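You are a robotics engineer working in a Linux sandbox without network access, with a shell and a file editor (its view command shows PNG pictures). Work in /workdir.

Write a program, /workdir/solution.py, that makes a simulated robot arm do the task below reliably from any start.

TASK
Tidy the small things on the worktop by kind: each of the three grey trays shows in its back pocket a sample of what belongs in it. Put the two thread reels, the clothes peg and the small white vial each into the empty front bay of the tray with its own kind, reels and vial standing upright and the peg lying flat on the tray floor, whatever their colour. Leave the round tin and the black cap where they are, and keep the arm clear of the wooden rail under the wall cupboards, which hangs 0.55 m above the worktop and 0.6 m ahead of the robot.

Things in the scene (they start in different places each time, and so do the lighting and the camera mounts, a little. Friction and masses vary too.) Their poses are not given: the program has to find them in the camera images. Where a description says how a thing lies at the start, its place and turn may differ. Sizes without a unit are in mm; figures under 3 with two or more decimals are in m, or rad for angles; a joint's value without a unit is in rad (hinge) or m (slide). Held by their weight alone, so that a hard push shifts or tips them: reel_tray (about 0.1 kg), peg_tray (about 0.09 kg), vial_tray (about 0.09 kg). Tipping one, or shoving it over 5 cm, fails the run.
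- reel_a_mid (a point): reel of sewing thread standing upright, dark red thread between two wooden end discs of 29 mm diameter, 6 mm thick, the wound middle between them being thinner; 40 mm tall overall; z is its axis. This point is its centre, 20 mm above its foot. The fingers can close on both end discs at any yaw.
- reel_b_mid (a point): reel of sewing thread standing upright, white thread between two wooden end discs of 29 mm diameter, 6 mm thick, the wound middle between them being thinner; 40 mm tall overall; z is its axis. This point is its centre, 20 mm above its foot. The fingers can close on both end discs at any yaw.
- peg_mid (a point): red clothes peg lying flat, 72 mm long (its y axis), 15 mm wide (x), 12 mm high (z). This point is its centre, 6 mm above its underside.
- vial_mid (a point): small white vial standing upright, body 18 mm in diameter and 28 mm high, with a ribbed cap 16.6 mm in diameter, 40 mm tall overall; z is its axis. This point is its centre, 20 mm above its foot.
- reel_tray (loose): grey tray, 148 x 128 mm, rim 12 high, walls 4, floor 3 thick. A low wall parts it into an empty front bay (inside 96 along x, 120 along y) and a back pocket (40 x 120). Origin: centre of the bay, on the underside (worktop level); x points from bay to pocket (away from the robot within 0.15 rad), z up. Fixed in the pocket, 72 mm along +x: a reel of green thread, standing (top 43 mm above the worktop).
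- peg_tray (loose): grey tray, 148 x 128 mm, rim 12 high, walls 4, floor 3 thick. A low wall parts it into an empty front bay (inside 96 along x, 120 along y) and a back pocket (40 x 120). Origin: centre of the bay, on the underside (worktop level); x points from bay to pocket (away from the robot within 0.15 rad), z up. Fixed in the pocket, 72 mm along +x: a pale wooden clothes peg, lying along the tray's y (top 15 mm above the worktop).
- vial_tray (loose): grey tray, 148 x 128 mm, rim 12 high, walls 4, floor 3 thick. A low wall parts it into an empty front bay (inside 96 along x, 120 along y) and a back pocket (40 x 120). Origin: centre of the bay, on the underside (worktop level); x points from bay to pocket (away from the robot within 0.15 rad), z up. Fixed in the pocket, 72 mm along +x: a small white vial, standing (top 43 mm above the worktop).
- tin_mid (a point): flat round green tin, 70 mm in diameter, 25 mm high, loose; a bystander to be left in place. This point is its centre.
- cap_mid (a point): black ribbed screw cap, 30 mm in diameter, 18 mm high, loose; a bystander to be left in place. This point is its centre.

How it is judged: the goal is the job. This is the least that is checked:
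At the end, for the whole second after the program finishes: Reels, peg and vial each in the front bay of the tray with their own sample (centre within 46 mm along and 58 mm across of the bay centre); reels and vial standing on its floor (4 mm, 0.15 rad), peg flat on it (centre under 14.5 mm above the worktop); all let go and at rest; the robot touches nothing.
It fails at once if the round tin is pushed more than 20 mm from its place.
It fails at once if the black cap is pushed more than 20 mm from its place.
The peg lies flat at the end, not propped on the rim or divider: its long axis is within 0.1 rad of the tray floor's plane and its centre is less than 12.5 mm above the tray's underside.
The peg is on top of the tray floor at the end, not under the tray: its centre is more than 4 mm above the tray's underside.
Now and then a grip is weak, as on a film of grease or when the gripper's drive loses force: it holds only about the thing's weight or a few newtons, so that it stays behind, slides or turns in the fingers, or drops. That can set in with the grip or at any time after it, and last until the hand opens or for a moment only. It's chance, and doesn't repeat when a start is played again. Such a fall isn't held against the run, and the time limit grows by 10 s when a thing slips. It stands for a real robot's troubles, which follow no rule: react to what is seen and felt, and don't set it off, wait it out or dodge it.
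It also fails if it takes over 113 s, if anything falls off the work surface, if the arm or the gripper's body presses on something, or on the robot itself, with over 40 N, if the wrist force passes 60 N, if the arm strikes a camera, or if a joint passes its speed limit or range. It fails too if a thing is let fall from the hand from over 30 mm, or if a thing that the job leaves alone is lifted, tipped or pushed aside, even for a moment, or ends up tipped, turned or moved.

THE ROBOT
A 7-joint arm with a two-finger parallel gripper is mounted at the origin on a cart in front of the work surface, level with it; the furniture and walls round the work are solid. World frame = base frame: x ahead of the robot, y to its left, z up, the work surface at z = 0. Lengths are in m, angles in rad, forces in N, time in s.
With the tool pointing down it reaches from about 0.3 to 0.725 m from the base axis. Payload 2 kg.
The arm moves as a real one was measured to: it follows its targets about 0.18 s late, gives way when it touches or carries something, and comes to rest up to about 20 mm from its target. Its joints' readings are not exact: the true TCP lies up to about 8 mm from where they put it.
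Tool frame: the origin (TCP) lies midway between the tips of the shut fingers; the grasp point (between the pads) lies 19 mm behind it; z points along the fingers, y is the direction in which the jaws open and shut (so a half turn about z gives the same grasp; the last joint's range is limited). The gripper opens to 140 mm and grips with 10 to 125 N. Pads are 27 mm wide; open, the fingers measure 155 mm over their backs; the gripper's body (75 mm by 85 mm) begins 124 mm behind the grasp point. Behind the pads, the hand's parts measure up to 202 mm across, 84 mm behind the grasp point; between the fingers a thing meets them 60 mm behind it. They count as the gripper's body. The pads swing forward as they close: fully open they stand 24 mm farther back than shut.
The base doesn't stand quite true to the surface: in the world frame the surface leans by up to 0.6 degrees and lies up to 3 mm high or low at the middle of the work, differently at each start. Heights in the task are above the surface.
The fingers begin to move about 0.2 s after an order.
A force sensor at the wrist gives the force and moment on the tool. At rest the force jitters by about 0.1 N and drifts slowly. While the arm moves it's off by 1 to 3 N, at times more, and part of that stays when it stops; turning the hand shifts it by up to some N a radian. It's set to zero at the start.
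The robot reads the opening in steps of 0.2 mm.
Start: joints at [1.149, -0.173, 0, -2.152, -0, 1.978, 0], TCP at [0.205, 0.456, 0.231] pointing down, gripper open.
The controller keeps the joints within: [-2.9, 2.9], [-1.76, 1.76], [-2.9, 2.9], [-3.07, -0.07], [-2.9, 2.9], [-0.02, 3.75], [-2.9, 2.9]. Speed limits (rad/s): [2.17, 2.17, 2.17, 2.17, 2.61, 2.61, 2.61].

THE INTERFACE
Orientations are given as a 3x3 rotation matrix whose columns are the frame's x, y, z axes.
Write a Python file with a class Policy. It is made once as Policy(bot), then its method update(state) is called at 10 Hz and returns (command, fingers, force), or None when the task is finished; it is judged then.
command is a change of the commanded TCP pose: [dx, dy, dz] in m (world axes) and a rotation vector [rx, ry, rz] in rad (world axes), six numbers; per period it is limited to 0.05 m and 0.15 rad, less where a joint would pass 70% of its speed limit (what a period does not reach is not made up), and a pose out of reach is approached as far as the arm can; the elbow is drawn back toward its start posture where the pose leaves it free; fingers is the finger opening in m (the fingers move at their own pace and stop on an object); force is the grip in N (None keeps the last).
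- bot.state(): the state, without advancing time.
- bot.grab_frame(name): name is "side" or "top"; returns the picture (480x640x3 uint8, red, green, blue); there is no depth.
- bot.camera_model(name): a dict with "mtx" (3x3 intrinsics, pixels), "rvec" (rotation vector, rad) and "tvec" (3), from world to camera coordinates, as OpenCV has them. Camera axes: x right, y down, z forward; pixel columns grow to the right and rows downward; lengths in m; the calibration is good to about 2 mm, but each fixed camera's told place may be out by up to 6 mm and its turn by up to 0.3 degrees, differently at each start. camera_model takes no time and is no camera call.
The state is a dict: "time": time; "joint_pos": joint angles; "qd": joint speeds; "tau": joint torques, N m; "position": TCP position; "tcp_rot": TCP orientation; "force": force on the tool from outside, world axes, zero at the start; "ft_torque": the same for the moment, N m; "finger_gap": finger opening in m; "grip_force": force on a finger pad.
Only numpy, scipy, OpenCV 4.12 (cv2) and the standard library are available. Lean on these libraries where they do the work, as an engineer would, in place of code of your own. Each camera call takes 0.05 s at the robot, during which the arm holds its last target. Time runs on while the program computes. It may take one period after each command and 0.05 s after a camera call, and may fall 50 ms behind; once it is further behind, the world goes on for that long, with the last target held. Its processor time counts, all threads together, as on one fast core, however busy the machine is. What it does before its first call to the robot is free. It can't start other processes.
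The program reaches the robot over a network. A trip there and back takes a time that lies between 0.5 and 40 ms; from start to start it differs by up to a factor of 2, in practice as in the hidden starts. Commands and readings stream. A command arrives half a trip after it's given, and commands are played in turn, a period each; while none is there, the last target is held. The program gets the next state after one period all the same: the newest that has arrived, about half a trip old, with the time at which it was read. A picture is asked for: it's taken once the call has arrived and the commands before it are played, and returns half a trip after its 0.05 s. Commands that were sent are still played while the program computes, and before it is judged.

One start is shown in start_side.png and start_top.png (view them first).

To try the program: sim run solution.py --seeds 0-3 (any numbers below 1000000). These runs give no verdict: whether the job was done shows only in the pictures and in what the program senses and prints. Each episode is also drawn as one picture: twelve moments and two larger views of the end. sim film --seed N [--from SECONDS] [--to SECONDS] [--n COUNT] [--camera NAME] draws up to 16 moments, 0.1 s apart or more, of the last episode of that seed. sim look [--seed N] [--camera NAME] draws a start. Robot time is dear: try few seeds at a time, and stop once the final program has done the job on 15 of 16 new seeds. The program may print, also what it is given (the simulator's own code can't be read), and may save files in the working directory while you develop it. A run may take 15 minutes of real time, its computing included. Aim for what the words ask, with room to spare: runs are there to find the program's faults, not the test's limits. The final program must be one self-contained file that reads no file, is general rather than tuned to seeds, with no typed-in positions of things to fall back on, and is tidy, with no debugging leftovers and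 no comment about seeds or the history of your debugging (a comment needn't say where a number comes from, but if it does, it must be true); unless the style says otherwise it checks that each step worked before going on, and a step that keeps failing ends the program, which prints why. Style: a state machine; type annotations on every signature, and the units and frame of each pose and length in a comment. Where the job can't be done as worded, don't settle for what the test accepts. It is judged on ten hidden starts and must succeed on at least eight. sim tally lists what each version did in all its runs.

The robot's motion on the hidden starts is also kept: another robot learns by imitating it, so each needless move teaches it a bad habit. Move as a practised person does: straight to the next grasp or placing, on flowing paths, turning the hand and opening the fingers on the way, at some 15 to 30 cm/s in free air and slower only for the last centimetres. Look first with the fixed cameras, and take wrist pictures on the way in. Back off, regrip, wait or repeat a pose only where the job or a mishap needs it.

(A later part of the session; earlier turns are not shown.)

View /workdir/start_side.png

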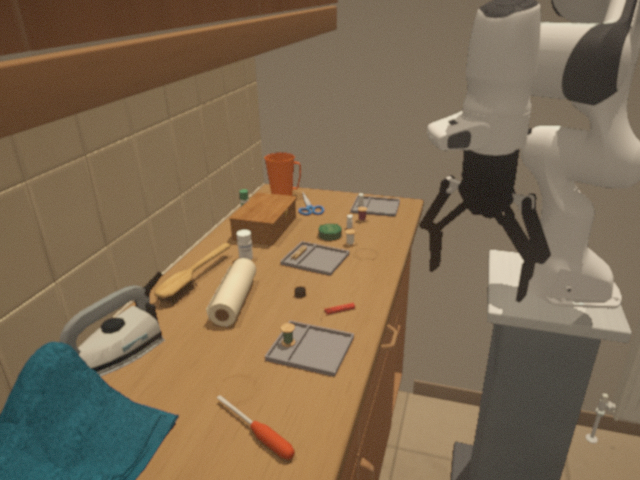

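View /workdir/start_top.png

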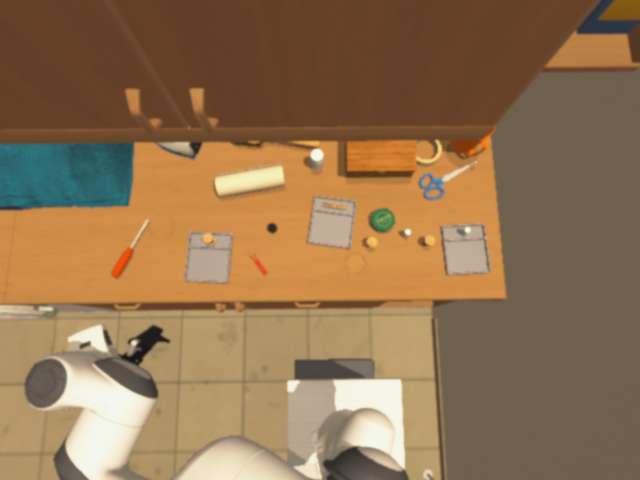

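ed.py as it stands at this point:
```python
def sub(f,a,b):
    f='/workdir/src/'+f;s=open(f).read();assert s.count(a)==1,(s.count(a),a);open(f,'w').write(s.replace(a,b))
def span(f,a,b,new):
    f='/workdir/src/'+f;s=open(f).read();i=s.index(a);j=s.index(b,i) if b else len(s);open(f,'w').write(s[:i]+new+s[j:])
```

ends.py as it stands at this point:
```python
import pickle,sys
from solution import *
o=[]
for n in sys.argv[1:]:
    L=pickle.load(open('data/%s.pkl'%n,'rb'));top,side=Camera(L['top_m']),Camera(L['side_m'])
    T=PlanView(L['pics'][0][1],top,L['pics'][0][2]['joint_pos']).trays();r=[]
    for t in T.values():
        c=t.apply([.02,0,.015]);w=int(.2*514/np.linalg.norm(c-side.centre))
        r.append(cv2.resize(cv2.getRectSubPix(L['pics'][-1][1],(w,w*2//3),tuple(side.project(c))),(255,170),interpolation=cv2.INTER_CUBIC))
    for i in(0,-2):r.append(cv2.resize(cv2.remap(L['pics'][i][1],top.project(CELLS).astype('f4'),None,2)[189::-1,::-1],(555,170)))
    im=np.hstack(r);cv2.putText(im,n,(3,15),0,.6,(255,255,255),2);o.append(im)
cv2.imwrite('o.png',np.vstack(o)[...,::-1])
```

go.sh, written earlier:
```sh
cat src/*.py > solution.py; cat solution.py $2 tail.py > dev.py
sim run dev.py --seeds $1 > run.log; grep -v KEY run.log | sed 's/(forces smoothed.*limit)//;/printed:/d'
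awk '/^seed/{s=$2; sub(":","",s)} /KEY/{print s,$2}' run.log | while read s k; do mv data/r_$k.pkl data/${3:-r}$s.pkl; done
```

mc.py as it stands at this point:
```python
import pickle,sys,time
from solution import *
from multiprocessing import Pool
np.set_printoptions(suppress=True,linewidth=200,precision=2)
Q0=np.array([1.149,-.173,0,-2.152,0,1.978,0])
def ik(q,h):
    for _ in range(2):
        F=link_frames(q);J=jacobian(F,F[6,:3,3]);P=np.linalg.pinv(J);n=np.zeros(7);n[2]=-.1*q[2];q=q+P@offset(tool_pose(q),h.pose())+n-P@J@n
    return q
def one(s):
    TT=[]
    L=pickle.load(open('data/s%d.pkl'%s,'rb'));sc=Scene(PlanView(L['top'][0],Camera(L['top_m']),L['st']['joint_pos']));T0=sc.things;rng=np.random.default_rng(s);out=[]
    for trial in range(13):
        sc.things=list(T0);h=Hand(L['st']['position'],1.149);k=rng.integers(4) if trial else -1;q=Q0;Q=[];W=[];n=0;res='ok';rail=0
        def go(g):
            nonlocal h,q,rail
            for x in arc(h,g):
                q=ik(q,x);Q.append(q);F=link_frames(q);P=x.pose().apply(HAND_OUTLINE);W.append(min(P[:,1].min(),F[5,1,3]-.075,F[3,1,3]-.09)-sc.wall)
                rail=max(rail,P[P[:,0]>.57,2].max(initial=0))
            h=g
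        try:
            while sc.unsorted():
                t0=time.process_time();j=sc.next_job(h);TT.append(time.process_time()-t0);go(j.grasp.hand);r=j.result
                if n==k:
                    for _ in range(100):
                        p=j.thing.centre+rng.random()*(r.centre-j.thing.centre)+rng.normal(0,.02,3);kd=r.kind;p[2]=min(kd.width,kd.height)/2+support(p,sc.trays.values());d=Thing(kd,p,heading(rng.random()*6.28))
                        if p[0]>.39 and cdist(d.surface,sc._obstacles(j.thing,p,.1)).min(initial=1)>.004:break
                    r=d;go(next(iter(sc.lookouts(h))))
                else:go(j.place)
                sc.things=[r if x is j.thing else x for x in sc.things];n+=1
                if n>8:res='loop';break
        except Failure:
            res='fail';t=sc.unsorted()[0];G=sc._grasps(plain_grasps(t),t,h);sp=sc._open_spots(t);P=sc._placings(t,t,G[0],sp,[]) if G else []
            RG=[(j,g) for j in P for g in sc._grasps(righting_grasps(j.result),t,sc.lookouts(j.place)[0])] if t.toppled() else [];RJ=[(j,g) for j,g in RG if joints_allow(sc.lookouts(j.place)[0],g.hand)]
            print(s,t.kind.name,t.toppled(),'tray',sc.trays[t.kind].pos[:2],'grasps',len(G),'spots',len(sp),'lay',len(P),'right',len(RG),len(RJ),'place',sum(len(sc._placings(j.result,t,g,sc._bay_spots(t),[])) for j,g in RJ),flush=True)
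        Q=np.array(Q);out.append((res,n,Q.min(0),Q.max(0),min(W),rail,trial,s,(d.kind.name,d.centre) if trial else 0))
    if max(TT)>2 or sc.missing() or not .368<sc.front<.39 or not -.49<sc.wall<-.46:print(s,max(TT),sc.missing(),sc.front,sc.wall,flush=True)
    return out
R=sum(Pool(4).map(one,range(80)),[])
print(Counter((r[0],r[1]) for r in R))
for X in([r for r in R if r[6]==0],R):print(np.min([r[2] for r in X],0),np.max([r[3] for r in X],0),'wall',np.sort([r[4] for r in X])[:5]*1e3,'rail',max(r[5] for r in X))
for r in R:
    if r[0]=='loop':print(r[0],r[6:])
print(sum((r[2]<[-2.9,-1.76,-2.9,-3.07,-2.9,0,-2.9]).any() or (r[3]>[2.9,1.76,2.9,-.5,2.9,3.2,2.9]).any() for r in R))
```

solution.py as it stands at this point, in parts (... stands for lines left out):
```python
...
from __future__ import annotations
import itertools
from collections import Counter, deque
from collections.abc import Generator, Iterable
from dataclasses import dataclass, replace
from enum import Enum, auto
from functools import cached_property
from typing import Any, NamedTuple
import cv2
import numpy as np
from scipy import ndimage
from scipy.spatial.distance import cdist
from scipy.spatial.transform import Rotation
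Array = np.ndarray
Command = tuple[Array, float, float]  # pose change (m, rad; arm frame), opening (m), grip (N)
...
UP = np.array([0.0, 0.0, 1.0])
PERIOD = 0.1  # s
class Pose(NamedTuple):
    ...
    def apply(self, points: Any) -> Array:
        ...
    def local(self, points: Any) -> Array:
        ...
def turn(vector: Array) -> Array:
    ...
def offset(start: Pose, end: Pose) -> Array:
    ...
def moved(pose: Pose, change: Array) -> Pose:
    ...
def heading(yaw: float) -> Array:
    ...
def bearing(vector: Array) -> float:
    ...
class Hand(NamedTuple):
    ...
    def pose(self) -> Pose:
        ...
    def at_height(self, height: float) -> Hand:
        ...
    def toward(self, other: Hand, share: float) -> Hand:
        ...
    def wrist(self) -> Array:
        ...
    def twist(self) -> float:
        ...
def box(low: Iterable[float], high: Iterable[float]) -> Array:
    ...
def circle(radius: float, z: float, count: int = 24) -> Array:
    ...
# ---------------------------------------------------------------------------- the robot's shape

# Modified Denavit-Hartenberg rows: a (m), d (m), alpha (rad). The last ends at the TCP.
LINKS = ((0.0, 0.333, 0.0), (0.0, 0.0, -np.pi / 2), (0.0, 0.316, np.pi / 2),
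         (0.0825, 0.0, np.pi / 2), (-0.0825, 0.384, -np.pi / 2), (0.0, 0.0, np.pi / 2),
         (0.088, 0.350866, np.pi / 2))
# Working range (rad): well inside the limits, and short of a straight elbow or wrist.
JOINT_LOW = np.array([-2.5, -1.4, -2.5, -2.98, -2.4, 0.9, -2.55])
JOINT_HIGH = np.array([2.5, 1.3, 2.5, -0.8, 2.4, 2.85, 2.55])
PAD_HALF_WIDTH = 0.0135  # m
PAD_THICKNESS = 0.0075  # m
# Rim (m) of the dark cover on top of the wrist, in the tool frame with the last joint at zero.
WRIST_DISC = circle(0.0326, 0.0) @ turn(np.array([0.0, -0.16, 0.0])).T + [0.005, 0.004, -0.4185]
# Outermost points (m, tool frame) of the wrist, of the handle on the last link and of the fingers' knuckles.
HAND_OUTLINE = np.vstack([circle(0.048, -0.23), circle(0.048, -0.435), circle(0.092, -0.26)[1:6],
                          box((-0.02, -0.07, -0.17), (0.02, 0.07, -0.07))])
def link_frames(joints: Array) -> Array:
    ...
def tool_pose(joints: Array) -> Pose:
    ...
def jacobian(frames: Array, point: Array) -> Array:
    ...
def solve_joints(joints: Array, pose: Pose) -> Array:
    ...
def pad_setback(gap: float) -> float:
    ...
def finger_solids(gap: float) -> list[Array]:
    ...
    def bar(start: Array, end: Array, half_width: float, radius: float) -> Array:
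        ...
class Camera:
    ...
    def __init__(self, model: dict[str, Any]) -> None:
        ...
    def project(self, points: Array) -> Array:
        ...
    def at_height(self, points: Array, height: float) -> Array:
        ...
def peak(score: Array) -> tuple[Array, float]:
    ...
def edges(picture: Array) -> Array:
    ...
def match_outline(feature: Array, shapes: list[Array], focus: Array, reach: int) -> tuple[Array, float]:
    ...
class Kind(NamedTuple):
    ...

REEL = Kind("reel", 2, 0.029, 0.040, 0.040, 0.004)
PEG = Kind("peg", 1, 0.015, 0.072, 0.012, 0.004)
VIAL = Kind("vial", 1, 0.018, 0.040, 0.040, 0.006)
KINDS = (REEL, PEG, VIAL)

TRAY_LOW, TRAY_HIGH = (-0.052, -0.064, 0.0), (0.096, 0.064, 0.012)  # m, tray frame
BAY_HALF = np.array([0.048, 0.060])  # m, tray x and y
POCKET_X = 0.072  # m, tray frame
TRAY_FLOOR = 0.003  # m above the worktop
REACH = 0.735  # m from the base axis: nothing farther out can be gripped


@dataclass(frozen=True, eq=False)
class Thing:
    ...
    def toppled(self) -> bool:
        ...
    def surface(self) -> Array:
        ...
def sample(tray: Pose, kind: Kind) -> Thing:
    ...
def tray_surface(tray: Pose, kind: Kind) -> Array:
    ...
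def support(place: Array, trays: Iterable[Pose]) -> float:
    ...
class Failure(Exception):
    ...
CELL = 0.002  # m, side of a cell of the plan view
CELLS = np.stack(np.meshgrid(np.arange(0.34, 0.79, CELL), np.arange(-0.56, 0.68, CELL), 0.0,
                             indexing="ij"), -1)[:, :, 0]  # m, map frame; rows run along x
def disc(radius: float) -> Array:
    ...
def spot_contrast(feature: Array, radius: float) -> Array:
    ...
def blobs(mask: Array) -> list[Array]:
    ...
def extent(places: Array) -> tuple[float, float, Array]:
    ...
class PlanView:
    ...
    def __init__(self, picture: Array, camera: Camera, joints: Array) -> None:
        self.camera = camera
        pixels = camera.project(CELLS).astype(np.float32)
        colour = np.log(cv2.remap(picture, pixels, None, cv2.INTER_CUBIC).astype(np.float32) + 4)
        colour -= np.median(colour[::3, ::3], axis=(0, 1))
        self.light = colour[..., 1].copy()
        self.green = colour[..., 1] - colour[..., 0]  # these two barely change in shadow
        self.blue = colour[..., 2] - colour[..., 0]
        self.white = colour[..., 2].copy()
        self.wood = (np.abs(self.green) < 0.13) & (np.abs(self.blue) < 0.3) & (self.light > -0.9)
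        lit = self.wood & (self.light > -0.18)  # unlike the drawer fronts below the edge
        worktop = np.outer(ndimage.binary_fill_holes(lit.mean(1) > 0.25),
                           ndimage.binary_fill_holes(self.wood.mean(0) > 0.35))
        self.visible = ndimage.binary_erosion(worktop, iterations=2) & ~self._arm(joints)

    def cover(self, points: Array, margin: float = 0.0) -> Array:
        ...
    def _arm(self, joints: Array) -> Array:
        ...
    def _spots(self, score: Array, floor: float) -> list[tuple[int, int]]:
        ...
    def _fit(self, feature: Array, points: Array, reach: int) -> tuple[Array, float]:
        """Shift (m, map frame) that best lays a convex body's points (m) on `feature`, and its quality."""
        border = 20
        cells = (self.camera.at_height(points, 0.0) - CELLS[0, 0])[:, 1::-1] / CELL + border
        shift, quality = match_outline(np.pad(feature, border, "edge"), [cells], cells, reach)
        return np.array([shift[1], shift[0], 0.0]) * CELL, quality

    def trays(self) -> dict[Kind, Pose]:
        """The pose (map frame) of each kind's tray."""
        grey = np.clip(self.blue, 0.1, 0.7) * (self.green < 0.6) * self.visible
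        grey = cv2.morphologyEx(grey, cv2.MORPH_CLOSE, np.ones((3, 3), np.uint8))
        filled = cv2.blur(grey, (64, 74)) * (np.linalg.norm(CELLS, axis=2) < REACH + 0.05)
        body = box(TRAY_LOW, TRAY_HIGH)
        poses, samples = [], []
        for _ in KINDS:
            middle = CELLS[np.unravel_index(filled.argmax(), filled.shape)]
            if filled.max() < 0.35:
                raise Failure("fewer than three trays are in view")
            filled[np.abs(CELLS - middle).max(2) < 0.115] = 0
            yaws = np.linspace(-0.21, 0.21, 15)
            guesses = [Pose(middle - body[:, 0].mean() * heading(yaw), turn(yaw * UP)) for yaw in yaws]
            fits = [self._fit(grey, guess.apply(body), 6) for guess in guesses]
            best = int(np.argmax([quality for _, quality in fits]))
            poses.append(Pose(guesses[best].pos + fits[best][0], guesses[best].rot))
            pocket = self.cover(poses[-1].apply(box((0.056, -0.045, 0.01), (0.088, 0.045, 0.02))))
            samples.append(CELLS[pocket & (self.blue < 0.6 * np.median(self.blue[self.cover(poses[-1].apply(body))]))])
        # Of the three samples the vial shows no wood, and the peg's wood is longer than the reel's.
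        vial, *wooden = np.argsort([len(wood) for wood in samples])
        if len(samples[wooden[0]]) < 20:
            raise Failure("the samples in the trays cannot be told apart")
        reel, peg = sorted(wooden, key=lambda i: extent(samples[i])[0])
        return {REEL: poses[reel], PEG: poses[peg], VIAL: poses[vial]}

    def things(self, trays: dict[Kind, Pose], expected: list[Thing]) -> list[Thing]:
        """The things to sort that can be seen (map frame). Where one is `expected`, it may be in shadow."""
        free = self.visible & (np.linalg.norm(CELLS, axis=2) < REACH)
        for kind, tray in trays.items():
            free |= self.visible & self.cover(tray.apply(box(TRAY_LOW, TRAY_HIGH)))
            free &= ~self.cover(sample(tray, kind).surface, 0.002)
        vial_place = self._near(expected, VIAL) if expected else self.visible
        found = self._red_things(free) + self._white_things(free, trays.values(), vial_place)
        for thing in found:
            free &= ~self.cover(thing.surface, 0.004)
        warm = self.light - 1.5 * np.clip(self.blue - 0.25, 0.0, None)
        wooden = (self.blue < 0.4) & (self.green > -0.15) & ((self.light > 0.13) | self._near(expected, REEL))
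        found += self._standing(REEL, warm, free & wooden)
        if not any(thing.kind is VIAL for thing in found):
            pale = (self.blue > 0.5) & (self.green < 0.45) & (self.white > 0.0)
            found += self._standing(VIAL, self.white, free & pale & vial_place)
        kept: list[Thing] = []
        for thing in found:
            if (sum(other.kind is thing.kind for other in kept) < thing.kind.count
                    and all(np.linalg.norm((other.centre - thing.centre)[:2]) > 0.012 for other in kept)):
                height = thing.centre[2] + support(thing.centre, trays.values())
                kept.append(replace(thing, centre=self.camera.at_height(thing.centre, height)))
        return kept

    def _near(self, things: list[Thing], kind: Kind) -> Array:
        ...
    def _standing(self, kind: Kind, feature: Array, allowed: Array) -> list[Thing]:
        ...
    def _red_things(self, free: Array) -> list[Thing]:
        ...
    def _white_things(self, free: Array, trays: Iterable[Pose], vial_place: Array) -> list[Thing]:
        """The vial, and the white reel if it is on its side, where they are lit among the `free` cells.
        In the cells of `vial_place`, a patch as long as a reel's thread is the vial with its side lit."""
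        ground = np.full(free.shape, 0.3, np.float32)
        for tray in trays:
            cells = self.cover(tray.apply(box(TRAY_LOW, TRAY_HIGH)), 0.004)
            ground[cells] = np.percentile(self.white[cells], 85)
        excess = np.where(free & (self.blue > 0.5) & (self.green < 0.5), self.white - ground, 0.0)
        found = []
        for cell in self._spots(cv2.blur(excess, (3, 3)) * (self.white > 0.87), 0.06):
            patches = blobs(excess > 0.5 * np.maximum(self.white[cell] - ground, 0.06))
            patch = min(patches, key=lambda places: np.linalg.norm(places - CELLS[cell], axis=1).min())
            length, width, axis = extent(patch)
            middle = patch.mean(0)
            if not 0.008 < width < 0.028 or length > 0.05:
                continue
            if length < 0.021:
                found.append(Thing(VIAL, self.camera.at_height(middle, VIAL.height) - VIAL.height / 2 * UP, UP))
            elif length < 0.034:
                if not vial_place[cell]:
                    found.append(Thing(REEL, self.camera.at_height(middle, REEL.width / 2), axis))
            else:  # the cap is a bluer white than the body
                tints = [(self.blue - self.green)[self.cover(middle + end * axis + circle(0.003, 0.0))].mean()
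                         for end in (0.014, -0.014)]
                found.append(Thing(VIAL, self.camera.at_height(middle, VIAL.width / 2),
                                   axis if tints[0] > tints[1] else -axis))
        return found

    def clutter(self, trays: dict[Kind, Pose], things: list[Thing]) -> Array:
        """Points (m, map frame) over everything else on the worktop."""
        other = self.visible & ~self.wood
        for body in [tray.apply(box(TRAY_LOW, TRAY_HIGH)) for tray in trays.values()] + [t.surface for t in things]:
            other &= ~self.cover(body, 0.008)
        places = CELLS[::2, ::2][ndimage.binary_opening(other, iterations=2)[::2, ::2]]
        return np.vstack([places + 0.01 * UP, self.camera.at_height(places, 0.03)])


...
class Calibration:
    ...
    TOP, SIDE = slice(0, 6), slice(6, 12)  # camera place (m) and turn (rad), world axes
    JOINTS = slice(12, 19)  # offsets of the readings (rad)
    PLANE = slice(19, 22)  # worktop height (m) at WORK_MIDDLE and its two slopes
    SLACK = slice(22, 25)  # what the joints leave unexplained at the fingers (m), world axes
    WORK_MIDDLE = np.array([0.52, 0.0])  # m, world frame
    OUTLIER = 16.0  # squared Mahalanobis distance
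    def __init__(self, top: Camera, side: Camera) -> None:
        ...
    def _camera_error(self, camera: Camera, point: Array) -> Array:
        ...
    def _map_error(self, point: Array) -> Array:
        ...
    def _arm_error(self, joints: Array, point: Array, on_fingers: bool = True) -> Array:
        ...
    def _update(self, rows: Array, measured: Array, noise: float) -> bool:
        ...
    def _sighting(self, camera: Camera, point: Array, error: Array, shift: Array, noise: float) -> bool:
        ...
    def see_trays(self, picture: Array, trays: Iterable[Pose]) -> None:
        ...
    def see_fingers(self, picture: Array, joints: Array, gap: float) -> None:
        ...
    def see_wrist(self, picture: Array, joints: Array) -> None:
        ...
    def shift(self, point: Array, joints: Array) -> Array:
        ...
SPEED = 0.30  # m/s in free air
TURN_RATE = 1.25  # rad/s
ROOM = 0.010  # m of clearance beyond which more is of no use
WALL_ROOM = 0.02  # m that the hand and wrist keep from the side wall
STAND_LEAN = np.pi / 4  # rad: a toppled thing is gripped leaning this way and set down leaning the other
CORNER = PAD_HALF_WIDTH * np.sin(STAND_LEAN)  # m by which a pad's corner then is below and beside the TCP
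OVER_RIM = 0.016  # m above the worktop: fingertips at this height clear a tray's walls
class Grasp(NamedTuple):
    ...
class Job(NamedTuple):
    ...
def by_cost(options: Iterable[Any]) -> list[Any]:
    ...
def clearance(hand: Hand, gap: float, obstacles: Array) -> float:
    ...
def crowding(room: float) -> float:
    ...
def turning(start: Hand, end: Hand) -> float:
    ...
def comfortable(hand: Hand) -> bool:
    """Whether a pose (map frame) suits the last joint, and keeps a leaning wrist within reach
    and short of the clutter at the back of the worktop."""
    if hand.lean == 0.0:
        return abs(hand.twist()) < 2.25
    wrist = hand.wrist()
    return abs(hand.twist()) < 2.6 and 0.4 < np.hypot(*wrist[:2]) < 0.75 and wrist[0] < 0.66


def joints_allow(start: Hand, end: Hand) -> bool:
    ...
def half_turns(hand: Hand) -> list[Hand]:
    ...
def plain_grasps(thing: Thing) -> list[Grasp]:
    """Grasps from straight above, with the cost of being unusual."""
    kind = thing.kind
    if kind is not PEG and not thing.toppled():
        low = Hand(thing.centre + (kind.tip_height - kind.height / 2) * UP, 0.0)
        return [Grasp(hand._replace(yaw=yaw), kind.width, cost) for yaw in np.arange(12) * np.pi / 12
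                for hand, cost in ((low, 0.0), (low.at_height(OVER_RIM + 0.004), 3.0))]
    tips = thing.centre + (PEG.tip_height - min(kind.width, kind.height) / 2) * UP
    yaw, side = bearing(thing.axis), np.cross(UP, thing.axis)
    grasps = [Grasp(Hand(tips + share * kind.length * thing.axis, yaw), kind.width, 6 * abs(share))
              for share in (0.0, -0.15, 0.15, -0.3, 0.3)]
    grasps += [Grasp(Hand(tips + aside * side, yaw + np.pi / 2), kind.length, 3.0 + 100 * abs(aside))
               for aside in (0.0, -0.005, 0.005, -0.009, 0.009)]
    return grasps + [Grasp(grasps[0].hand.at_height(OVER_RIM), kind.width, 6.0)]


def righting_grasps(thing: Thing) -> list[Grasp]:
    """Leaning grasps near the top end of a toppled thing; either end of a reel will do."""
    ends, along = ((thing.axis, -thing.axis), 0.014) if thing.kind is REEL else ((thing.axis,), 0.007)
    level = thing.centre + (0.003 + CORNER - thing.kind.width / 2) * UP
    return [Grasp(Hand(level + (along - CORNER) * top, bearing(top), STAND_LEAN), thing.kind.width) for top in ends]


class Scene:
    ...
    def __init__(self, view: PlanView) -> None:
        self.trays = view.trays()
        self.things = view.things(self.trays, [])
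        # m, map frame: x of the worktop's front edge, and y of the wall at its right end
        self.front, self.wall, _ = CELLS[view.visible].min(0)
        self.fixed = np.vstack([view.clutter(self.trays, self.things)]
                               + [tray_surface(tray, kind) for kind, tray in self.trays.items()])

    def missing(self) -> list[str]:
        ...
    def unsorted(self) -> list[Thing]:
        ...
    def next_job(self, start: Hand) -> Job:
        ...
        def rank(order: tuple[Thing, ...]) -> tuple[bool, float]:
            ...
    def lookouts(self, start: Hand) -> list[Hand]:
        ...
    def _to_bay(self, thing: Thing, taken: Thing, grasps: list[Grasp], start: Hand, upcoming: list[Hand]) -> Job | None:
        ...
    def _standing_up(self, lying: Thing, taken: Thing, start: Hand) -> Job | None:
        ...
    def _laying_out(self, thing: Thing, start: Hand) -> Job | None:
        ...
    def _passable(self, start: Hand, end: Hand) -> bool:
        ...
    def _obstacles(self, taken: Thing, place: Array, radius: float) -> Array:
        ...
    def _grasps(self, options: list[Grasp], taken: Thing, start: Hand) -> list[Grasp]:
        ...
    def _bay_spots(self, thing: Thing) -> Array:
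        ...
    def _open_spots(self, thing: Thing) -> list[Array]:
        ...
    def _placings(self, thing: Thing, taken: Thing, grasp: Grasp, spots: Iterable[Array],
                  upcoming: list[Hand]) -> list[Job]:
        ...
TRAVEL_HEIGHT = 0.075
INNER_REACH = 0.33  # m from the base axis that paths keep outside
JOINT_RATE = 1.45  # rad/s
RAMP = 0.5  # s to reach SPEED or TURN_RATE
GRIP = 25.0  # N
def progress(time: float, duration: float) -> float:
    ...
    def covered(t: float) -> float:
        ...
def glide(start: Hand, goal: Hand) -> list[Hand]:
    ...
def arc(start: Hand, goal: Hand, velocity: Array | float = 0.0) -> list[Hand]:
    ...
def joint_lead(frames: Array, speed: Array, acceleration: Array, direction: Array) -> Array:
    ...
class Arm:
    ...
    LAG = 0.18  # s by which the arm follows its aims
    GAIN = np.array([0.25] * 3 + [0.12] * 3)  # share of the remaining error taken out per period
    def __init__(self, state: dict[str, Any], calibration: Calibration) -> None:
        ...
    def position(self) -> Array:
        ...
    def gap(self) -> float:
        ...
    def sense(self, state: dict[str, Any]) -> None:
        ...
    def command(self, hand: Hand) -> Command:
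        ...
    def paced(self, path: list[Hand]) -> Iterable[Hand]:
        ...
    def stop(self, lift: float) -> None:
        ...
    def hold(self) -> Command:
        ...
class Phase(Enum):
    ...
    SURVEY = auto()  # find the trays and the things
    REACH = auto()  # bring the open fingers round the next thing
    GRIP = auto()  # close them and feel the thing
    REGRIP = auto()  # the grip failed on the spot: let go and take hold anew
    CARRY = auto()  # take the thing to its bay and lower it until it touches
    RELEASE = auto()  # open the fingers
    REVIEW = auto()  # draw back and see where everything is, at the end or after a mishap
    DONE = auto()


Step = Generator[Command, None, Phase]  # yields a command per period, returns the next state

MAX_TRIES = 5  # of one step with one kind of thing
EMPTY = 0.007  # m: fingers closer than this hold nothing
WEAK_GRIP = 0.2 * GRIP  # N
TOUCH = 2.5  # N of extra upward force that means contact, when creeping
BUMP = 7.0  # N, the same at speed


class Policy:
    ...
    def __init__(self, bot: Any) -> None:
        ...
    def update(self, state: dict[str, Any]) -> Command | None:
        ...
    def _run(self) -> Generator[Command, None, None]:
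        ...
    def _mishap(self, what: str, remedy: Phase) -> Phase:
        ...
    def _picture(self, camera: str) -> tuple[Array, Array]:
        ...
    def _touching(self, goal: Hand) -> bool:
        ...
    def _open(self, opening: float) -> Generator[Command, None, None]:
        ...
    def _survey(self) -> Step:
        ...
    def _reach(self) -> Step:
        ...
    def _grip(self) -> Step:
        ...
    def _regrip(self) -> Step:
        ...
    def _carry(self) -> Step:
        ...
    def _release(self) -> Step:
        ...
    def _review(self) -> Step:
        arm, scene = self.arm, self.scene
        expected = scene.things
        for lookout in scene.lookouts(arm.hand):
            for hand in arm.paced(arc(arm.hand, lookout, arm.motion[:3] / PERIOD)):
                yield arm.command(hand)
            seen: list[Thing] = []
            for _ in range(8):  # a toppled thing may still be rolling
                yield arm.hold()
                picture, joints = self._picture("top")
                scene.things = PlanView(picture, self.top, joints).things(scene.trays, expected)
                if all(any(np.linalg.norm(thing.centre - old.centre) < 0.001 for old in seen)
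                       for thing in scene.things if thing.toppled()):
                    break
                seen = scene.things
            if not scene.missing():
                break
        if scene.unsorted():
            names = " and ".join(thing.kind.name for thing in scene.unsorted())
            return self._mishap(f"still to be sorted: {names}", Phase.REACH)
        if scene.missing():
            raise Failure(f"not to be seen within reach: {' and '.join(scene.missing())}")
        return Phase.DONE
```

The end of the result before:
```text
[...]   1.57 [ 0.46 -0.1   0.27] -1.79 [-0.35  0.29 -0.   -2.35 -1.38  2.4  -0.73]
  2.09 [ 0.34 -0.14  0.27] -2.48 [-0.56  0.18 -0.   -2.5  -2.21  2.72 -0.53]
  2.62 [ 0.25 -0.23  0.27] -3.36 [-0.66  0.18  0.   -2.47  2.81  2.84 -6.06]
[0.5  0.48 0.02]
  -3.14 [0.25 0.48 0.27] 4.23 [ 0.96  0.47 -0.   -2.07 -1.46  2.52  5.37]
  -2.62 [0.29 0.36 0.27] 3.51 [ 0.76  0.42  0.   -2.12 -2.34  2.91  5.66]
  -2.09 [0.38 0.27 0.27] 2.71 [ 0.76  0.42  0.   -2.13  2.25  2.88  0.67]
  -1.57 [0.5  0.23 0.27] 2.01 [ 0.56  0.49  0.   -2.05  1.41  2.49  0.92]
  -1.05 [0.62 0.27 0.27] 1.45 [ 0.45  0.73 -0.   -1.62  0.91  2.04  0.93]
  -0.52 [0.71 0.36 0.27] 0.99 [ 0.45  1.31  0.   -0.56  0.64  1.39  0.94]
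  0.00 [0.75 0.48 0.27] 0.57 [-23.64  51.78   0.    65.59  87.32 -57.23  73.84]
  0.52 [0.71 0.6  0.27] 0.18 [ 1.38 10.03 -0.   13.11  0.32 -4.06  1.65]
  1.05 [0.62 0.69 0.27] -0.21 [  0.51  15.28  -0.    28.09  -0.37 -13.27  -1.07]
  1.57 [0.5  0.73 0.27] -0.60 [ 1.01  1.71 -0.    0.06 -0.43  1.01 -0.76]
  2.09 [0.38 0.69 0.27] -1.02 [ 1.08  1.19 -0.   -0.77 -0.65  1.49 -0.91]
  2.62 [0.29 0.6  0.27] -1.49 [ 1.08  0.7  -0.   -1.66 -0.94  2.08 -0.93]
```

```bash
cd /workdir; python3 - <<'E'
from ed import *
sub('f_pol.py','EMPTY = 0.007','EMPTY = 0.004')
sub('a_geom.py','0.9, -2.55]','0.9, -2.7]');sub('a_geom.py','2.85, 2.55]','2.85, 2.7]')
sub('d_plan.py','''    return abs(hand.twist()) < 2.6 and''','''    least, most = (0.0, 2.1) if hand.lean > 0.0 else (1.05, 2.4)
    return least <= abs(hand.twist()) < most and''')
span('d_plan.py','    grasps = [Grasp(Hand(tips + share','def righting_grasps','''    best = 0.3 if kind is REEL else 0.0  # share of the length from the middle: a reel is held by an end disc
    across = [Grasp(Hand(tips + share * kind.length * thing.axis, yaw), kind.width, 6 * abs(abs(share) - best))
              for share in (0.0, -0.15, 0.15, -0.3, 0.3)]
    endwise = [Grasp(Hand(tips + aside * side, yaw + np.pi / 2), kind.length, 3.0 + 100 * abs(aside))
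               for aside in (0.0, -0.005, 0.005, -0.009, 0.009)]
    return across + endwise + [Grasp(grasp.hand.at_height(OVER_RIM), kind.width, grasp.cost + 6.0) for grasp in across]


''')
sub('d_plan.py','''        self.fixed = np.vstack([view.clutter(self.trays, self.things)]
                               + [tray_surface(tray, kind) for kind, tray in self.trays.items()])
''','''        self.clutter = view.clutter(self.trays, self.things)
        self.fixed = self._fixed()

    def _fixed(self) -> Array:
        """Points (m, map frame) on all that is to stay where it is."""
        return np.vstack([self.clutter] + [tray_surface(tray, kind) for kind, tray in self.trays.items()])

    def refresh(self, view: PlanView, expected: list[Thing]) -> None:
        """Find the trays and the things anew, the latter having last been known as `expected`."""
        self.trays = {kind: view.fit_tray(tray) if view.shows(tray) else tray for kind, tray in self.trays.items()}
        self.things = view.things(self.trays, expected)
        self.fixed = self._fixed()
''')
sub('f_pol.py','scene.things = PlanView(picture, self.top, joints).things(scene.trays, expected)','scene.refresh(PlanView(picture, self.top, joints), expected)')
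span('b_see.py','    def trays(','        # Of the three','''    def _tray_cells(self, tray: Pose, margin: float = 0.0) -> Array:
        """Mask of the cells behind a tray (map frame), grown by `margin` (m)."""
        return self.cover(tray.apply(TRAY_BODY), margin)

    def shows(self, tray: Pose) -> bool:
        """Whether a tray (map frame) is in full view."""
        return bool(self.visible[self._tray_cells(tray)].mean() > 0.97)

    def fit_tray(self, guess: Pose) -> Pose:
        """The pose (map frame) of the tray that is within about 0.02 m and 0.2 rad of a `guess`."""
        middle = TRAY_BODY.mean(0)
        rots = [turn(yaw * UP) @ guess.rot for yaw in np.linspace(-0.21, 0.21, 15)]
        poses = [Pose(guess.apply(middle) - rot @ middle, rot) for rot in rots]
        shifts, qualities = zip(*(self._fit(self.grey, pose.apply(TRAY_BODY), 11) for pose in poses))
        best = int(np.argmax(qualities))
        return Pose(poses[best].pos + shifts[best], rots[best]) if qualities[best] > 0.3 else guess

    def trays(self) -> dict[Kind, Pose]:
        """The pose (map frame) of each kind's tray."""
        filled = cv2.blur(self.grey * self.visible, (64, 74)) * (np.linalg.norm(CELLS, axis=2) < REACH + 0.05)
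        poses, samples = [], []
        for _ in KINDS:
            if filled.max() < 0.35:
                raise Failure("fewer than three trays are in view")
            middle = CELLS[np.unravel_index(filled.argmax(), filled.shape)]
            filled[np.abs(CELLS - middle).max(2) < 0.115] = 0
            tray = self.fit_tray(Pose(middle - TRAY_BODY[:, 0].mean() * heading(0.0), np.eye(3)))
            pocket = self.cover(tray.apply(box((0.056, -0.045, 0.01), (0.088, 0.045, 0.02))))
            samples.append(CELLS[pocket & (self.blue < 0.6 * np.median(self.blue[self._tray_cells(tray)]))])
            poses.append(tray)
''')
sub('b_see.py','        self.wood = (','        self.grey = np.clip(self.blue, 0.1, 0.7) * (self.green < 0.6)\n        self.wood = (')
sub('b_see.py','BAY_HALF = np','TRAY_BODY = box(TRAY_LOW, TRAY_HIGH)\nBAY_HALF = np')
sub('b_see.py','self.visible & self.cover(tray.apply(box(TRAY_LOW, TRAY_HIGH)))','self.visible & self._tray_cells(tray)')
sub('b_see.py','self.cover(tray.apply(box(TRAY_LOW, TRAY_HIGH)), 0.004)','self._tray_cells(tray, 0.004)')
sub('b_see.py','tray.apply(box(TRAY_LOW, TRAY_HIGH)) for','tray.apply(TRAY_BODY) for');sub('c_cal.py','box(TRAY_LOW, TRAY_HIGH)','TRAY_BODY')
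sub('b_see.py','border = 20','border = 25')
E
cat src/*.py > solution.py; sed -i 's/ or not .368<sc.front<.39//;s/max(TT)>2/max(TT)>1/' mc.py; OMP_NUM_THREADS=1 OPENBLAS_NUM_THREADS=1 python3 mc.py;  bash go.sh 13,20,23 x_drop.py d | grep -vE 'drawn|still to'; python3 ends.py d13 d20 d23
```

View /workdir/o.png

```text
58 vial True tray [ 0.45 -0.37] grasps 0 spots 3 lay 0 right 0 0 place 0
70 0.6070415710000105 ['reel'] 0.37400000000000005 -0.46599999999999997
Counter({('ok', 6): 465, ('ok', 5): 461, ('ok', 4): 108, ('ok', 3): 5, ('fail', 4): 1})
[-0.77 -0.61 -0.43 -2.86 -0.23  1.99 -2.21] [ 1.15  0.75  0.27 -1.39  0.13  2.64  2.21] wall [20.19 21.45 21.73 22.02 22.35] rail 0.5204551058075908
[-0.88 -0.61 -1.   -2.97 -1.78  1.2  -2.71] [ 1.27  1.    0.66 -1.01  1.77  2.84  2.66] wall [19.1  19.9  19.99 20.19 20.19] rail 0.5204551058075908
0
seed 13: ran (45.45 s, 0.78 s of it while the program computed)
  peaks : {'wrist_N': 8.19, 'joint_speed': 0.69}
    3.2 grip peg err [-0.1  0.1 -0.6] shift [-0.6 -4.6  2. ] yaw 2.2 lean 0.0 open 43 gap 13.3 gf 26 F [ 0.6 -1.2  3.6] CARRY
    5.8   set err [-0.1 -0.3 -1. ] gap 13.3 F [ 0.  -0.9  3.1] RELEASE
    8.8 grip reel err [ 0.1 -0.3 -0.3] shift [-1.9 -5.4  1.1] yaw 0.8 lean 0.0 open 57 gap 25.6 gf 24 F [-0.3  0.1  4.5] CARRY
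    INJECT drop reel 8
    9.0 s: the grip on the reel is weak.
    9.0   set err [ 90.2 317.1  -3.3] gap 27.0 F [0.3 0.1 0. ] REGRIP
    9.8 grip reel err [-0.8  0.1  0.4] shift [-1.9 -5.4  1.1] yaw 0.8 lean 0.0 open 57 gap 25.4 gf 24 F [0.2 0.4 2.6] CARRY
    12.8   set err [ 0.4 -0.1  0.6] gap 25.4 F [-0.5  0.4  2.3] RELEASE
    15.8 grip reel err [-0.8 -1.3 -0.9] shift [-2.7 -4.   1.2] yaw 0.8 lean 0.0 open 57 gap 26.2 gf 24 F [0.2 0.4 1.5] CARRY
    18.6   set err [ 0.5 -0.5 -2.4] gap 26.1 F [-0.3  0.   3.1] RELEASE
    21.9 grip vial err [ 0.3  1.  -0.8] shift [-2.6 -3.8  1.6] yaw 0.5 lean 0.0 open 46 gap 16.6 gf 27 F [0.9 1.1 0.7] CARRY
    INJECT drop vial 13
    23.7 s: the vial slipped out.
    23.7   set err [   7.9 -213.1   68.3] gap 0.6 F [ 2.1 -0.5 -1.3] REVIEW
    25.7 review [('peg', '', [1.0, -2.0]), ('vial', 'lying', [-35.0, -217.0]), ('reel', '', [1.0, 28.0]), ('reel', '', [1.0, -23.0])] REACH
    28.5 grip vial TOPPLED err [1.2 1.1 4.9] shift [-1.4 -4.3  2.2] yaw 0.1 lean -0.0 open 60 gap 38.2 gf 28 F [0.8 0.7 3. ] CARRY
    30.4   set err [0.8 2.  4.7] gap 38.2 F [0.6 0.7 3.9] RELEASE
    30.7 s: the vial had to be moved before it can be stood up.
    32.7 review [('peg', '', [1.0, -3.0]), ('vial', 'lying', [-130.0, -195.0]), ('reel', '', [1.0, 28.0]), ('reel', '', [1.0, -23.0])] REACH
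    37.0 grip vial TOPPLED err [ 0.3 -0.3 -0.3] shift [ 0.8 -4.9  2.3] yaw 1.6 lean 0.8 open 46 gap 15.9 gf 27 F [-0.1  1.3 -0.6] CARRY
    41.4   set err [ 0.1 -0.5 -3.2] gap 15.9 F [-0.5 -2.1  1.8] RELEASE
    43.9 review [('peg', '', [1.0, -3.0]), ('vial', '', [-2.0, -1.0]), ('reel', '', [1.0, 29.0]), ('reel', '', [1.0, -23.0])] DONE
    Done: every thing was seen in its bay.
    q [-0.6 -0.5 -0.3 -2.9 -0.6  1.8 -2.3] [ 1.1  0.5  0.4 -2.   1.4  2.7  0.6]
seed 20: ran (52.99 s, 0.86 s of it while the program computed)
  peaks : {'wrist_N': 4.94, 'joint_speed': 0.69}
    4.2 grip vial err [-0.4 -0.4 -1.4] shift [2.2 3.4 2. ] yaw 0.5 lean 0.0 open 46 gap 16.6 gf 27 F [ 1.  -0.4  3.3] CARRY
    INJECT drop vial 8
    5.5 s: the vial slipped out.
    5.5   set err [-2.5 -3.9 67.4] gap 0.6 F [1.2 1.2 1.7] REVIEW
    7.5 review [('peg', '', [1.0, 132.0]), ('vial', 'lying', [-18.0, 13.0]), ('reel', '', [106.0, -220.0]), ('reel', '', [84.0, -547.0])] REACH
    11.9 grip vial TOPPLED err [0.7 1.1 0.3] shift [5.1 2.1 2.2] yaw 1.8 lean 0.8 open 32 gap 16.0 gf 26 F [-1.1  0.  -1.2] CARRY
    16.6 s: the vial was not felt to touch down.
    16.6   set err [-0.2  0.9 -8.5] gap 16.0 F [-1.  -2.3  3. ] RELEASE
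    16.9 s: the vial came to rest at an unexpected height.
    19.4 review [('peg', '', [3.0, 133.0]), ('vial', '', [-4.0, 1.0]), ('reel', '', [106.0, -220.0]), ('reel', '', [84.0, -547.0])] REACH
    23.3 grip peg err [ 1.6 -1.3 -0.3] shift [2.2 3.2 2.2] yaw 0.2 lean -0.0 open 43 gap 13.3 gf 26 F [ 2.2 -0.4  1.6] CARRY
    26.0   set err [0.8 0.1 1.3] gap 13.3 F [0.2 0.6 4.2] RELEASE
    29.2 grip reel err [ 0.3  0.  -0.3] shift [2.3 3.4 2. ] yaw 0.5 lean 0.0 open 57 gap 25.9 gf 24 F [0.8 0.6 1.9] CARRY
    INJECT drop reel 22
    32.0 s: the reel slipped out.
    32.0   set err [-1.1 -1.4 65.3] gap 0.0 F [-0.4  2.4  1.4] REVIEW
    33.8 review [('peg', '', [1.0, -3.0]), ('reel', 'lying', [-26.0, 21.0]), ('vial', '', [-4.0, 2.0]), ('reel', '', [107.0, -220.0])] REACH
    38.3 grip reel TOPPLED err [-0.1 -0.6 -0.8] shift [ 3.8  2.6 -0.4] yaw -0.4 lean 0.8 open 57 gap 24.5 gf 24 F [ 2.7 -1.6 -1.8] CARRY
    42.8   set err [ 2.   2.5 -2.3] gap 24.5 F [ 1.2 -0.3  3.6] RELEASE
    46.5 grip reel err [-0.3  0.1 -0.9] shift [3.8 2.7 1. ] yaw -0.3 lean -0.0 open 49 gap 26.1 gf 24 F [ 1.7 -1.5  3.5] CARRY
    49.5   set err [ 0.2 -0.7 -1.9] gap 26.1 F [ 1.5 -4.5  4.6] RELEASE
    51.5 review [('peg', '', [0.0, -3.0]), ('vial', '', [-4.0, 2.0]), ('reel', '', [-2.0, 22.0]), ('reel', '', [8.0, -30.0])] DONE
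    Done: every thing was seen in its bay.
    q [-0.7 -0.6 -0.6 -2.9 -1.4  1.6 -2.7] [ 1.1  0.9  0.7 -1.4  0.8  2.6  2.4]
seed 23: ran (69.25 s, 1.43 s of it while the program computed)
  peaks : {'wrist_N': 4.95, 'joint_speed': 0.57}
    4.1 grip reel err [-0.4 -0.7 -1.2] shift [1.7 1.2 3.3] yaw 0.5 lean 0.0 open 57 gap 25.7 gf 24 F [-0.8 -1.2  2.5] CARRY
    INJECT drop reel 15
    6.2 s: the reel slipped out.
    6.2   set err [ -33.8 -131.5   69. ] gap 0.0 F [-0.2 -0.1  0.3] REVIEW
    8.2 review [('reel', 'lying', [-9.0, -223.0]), ('peg', '', [101.0, -258.0]), ('vial', '', [99.0, 587.0]), ('reel', '', [13.0, -520.0])] REACH
    11.5 grip reel TOPPLED err [-0.  -0.6 -1.1] shift [2.  1.6 4.1] yaw 0.0 lean -0.0 open 49 gap 24.8 gf 24 F [-0.9 -2.6  2. ] CARRY
    14.0   set err [-0.4  0.6 -0.4] gap 22.5 F [-1.4 -2.9  2.4] RELEASE
    14.3 s: the reel had to be moved before it can be stood up.
    16.4 review [('reel', 'lying', [-56.0, -112.0]), ('peg', '', [101.0, -258.0]), ('vial', '', [99.0, 587.0]), ('reel', '', [13.0, -520.0])] REACH
       rejected [-2.1  2.9] [-3.3  0.4]
    19.9 grip reel TOPPLED err [ 0.4  0.4 -0.2] shift [1.9 2.5 4.8] yaw -0.5 lean -0.8 open 57 gap 24.8 gf 24 F [-1.7 -2.6  0.9] CARRY
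    24.9   set err [ 0.1 -0.6 -8.1] gap 24.5 F [-3.5 -2.8  1.6] RELEASE
    25.2 s: the reel came to rest at an unexpected height.
    27.6 review [('peg', '', [101.0, -258.0]), ('vial', '', [99.0, 587.0]), ('reel', '', [-4.0, 29.0]), ('reel', '', [13.0, -521.0])] REACH
    31.0 grip vial err [ 0.1 -0.4 -0.8] shift [2.2 2.3 4.8] yaw -0.5 lean -0.0 open 46 gap 16.6 gf 26 F [-1.9 -2.6  1.1] CARRY
    INJECT drop vial 22
    33.7 s: the vial slipped out.
    33.7   set err [ 6.3 19.  65.2] gap 0.6 F [-2.4 -2.5 -1.1] REVIEW
    35.4 review [('peg', '', [101.0, -258.0]), ('vial', 'lying', [17.0, 1.0]), ('reel', '', [-4.0, 29.0]), ('reel', '', [13.0, -521.0])] REACH
    38.5 grip vial TOPPLED err [-0.3 -0.9 -0.5] shift [2.1 1.2 4.9] yaw -1.4 lean 0.0 open 32 gap 16.5 gf 26 F [-4.3 -1.8  1.9] CARRY
    41.5   set err [ 0.2  0.1 -0.9] gap 16.5 F [-4.5  0.8  2.5] RELEASE
    41.8 s: the vial had to be moved before it can be stood up.
    43.9 review [('peg', '', [101.0, -258.0]), ('vial', 'lying', [52.0, 118.0]), ('reel', '', [-4.0, 29.0]), ('reel', '', [13.0, -520.0])] REACH
    47.0 grip vial TOPPLED err [ 0.3 -0.3 -0.9] shift [0.6 1.8 3. ] yaw -2.7 lean 0.8 open 46 gap 15.9 gf 26 F [-3.9  0.8 -0.4] CARRY
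    51.3   set err [1.1 0.2 1.8] gap 15.9 F [-4.7 -0.4  3.5] RELEASE
    55.7 grip peg err [-0.  -0.8  0.1] shift [2.1 1.6 4.6] yaw -1.1 lean 0.0 open 100 gap 70.2 gf 26 F [-3.  -2.5  1.5] CARRY
    58.7   set err [-0.2  0.9 -2.2] gap 70.2 F [-2.7 -2.8  4.3] RELEASE
    61.8 grip reel err [-0.2 -0.4 -0.5] shift [2.2 1.8 4.6] yaw -0.5 lean -0.0 open 57 gap 25.4 gf 24 F [-2.3 -3.   2.2] CARRY
    65.4   set err [-0.1  0.  -2.2] gap 25.4 F [-1.5 -0.   5.2] RELEASE
    67.8 review [('peg', '', [2.0, 4.0]), ('vial', '', [-9.0, 5.0]), ('reel', '', [-4.0, 29.0]), ('reel', '', [-9.0, -26.0])] DONE
    Done: every thing was seen in its bay.
    q [-0.7 -0.5 -0.5 -2.8 -1.2  2.  -0.8] [ 1.1  0.8  0.3 -1.5  1.4  2.6  2.4]
3 run
```

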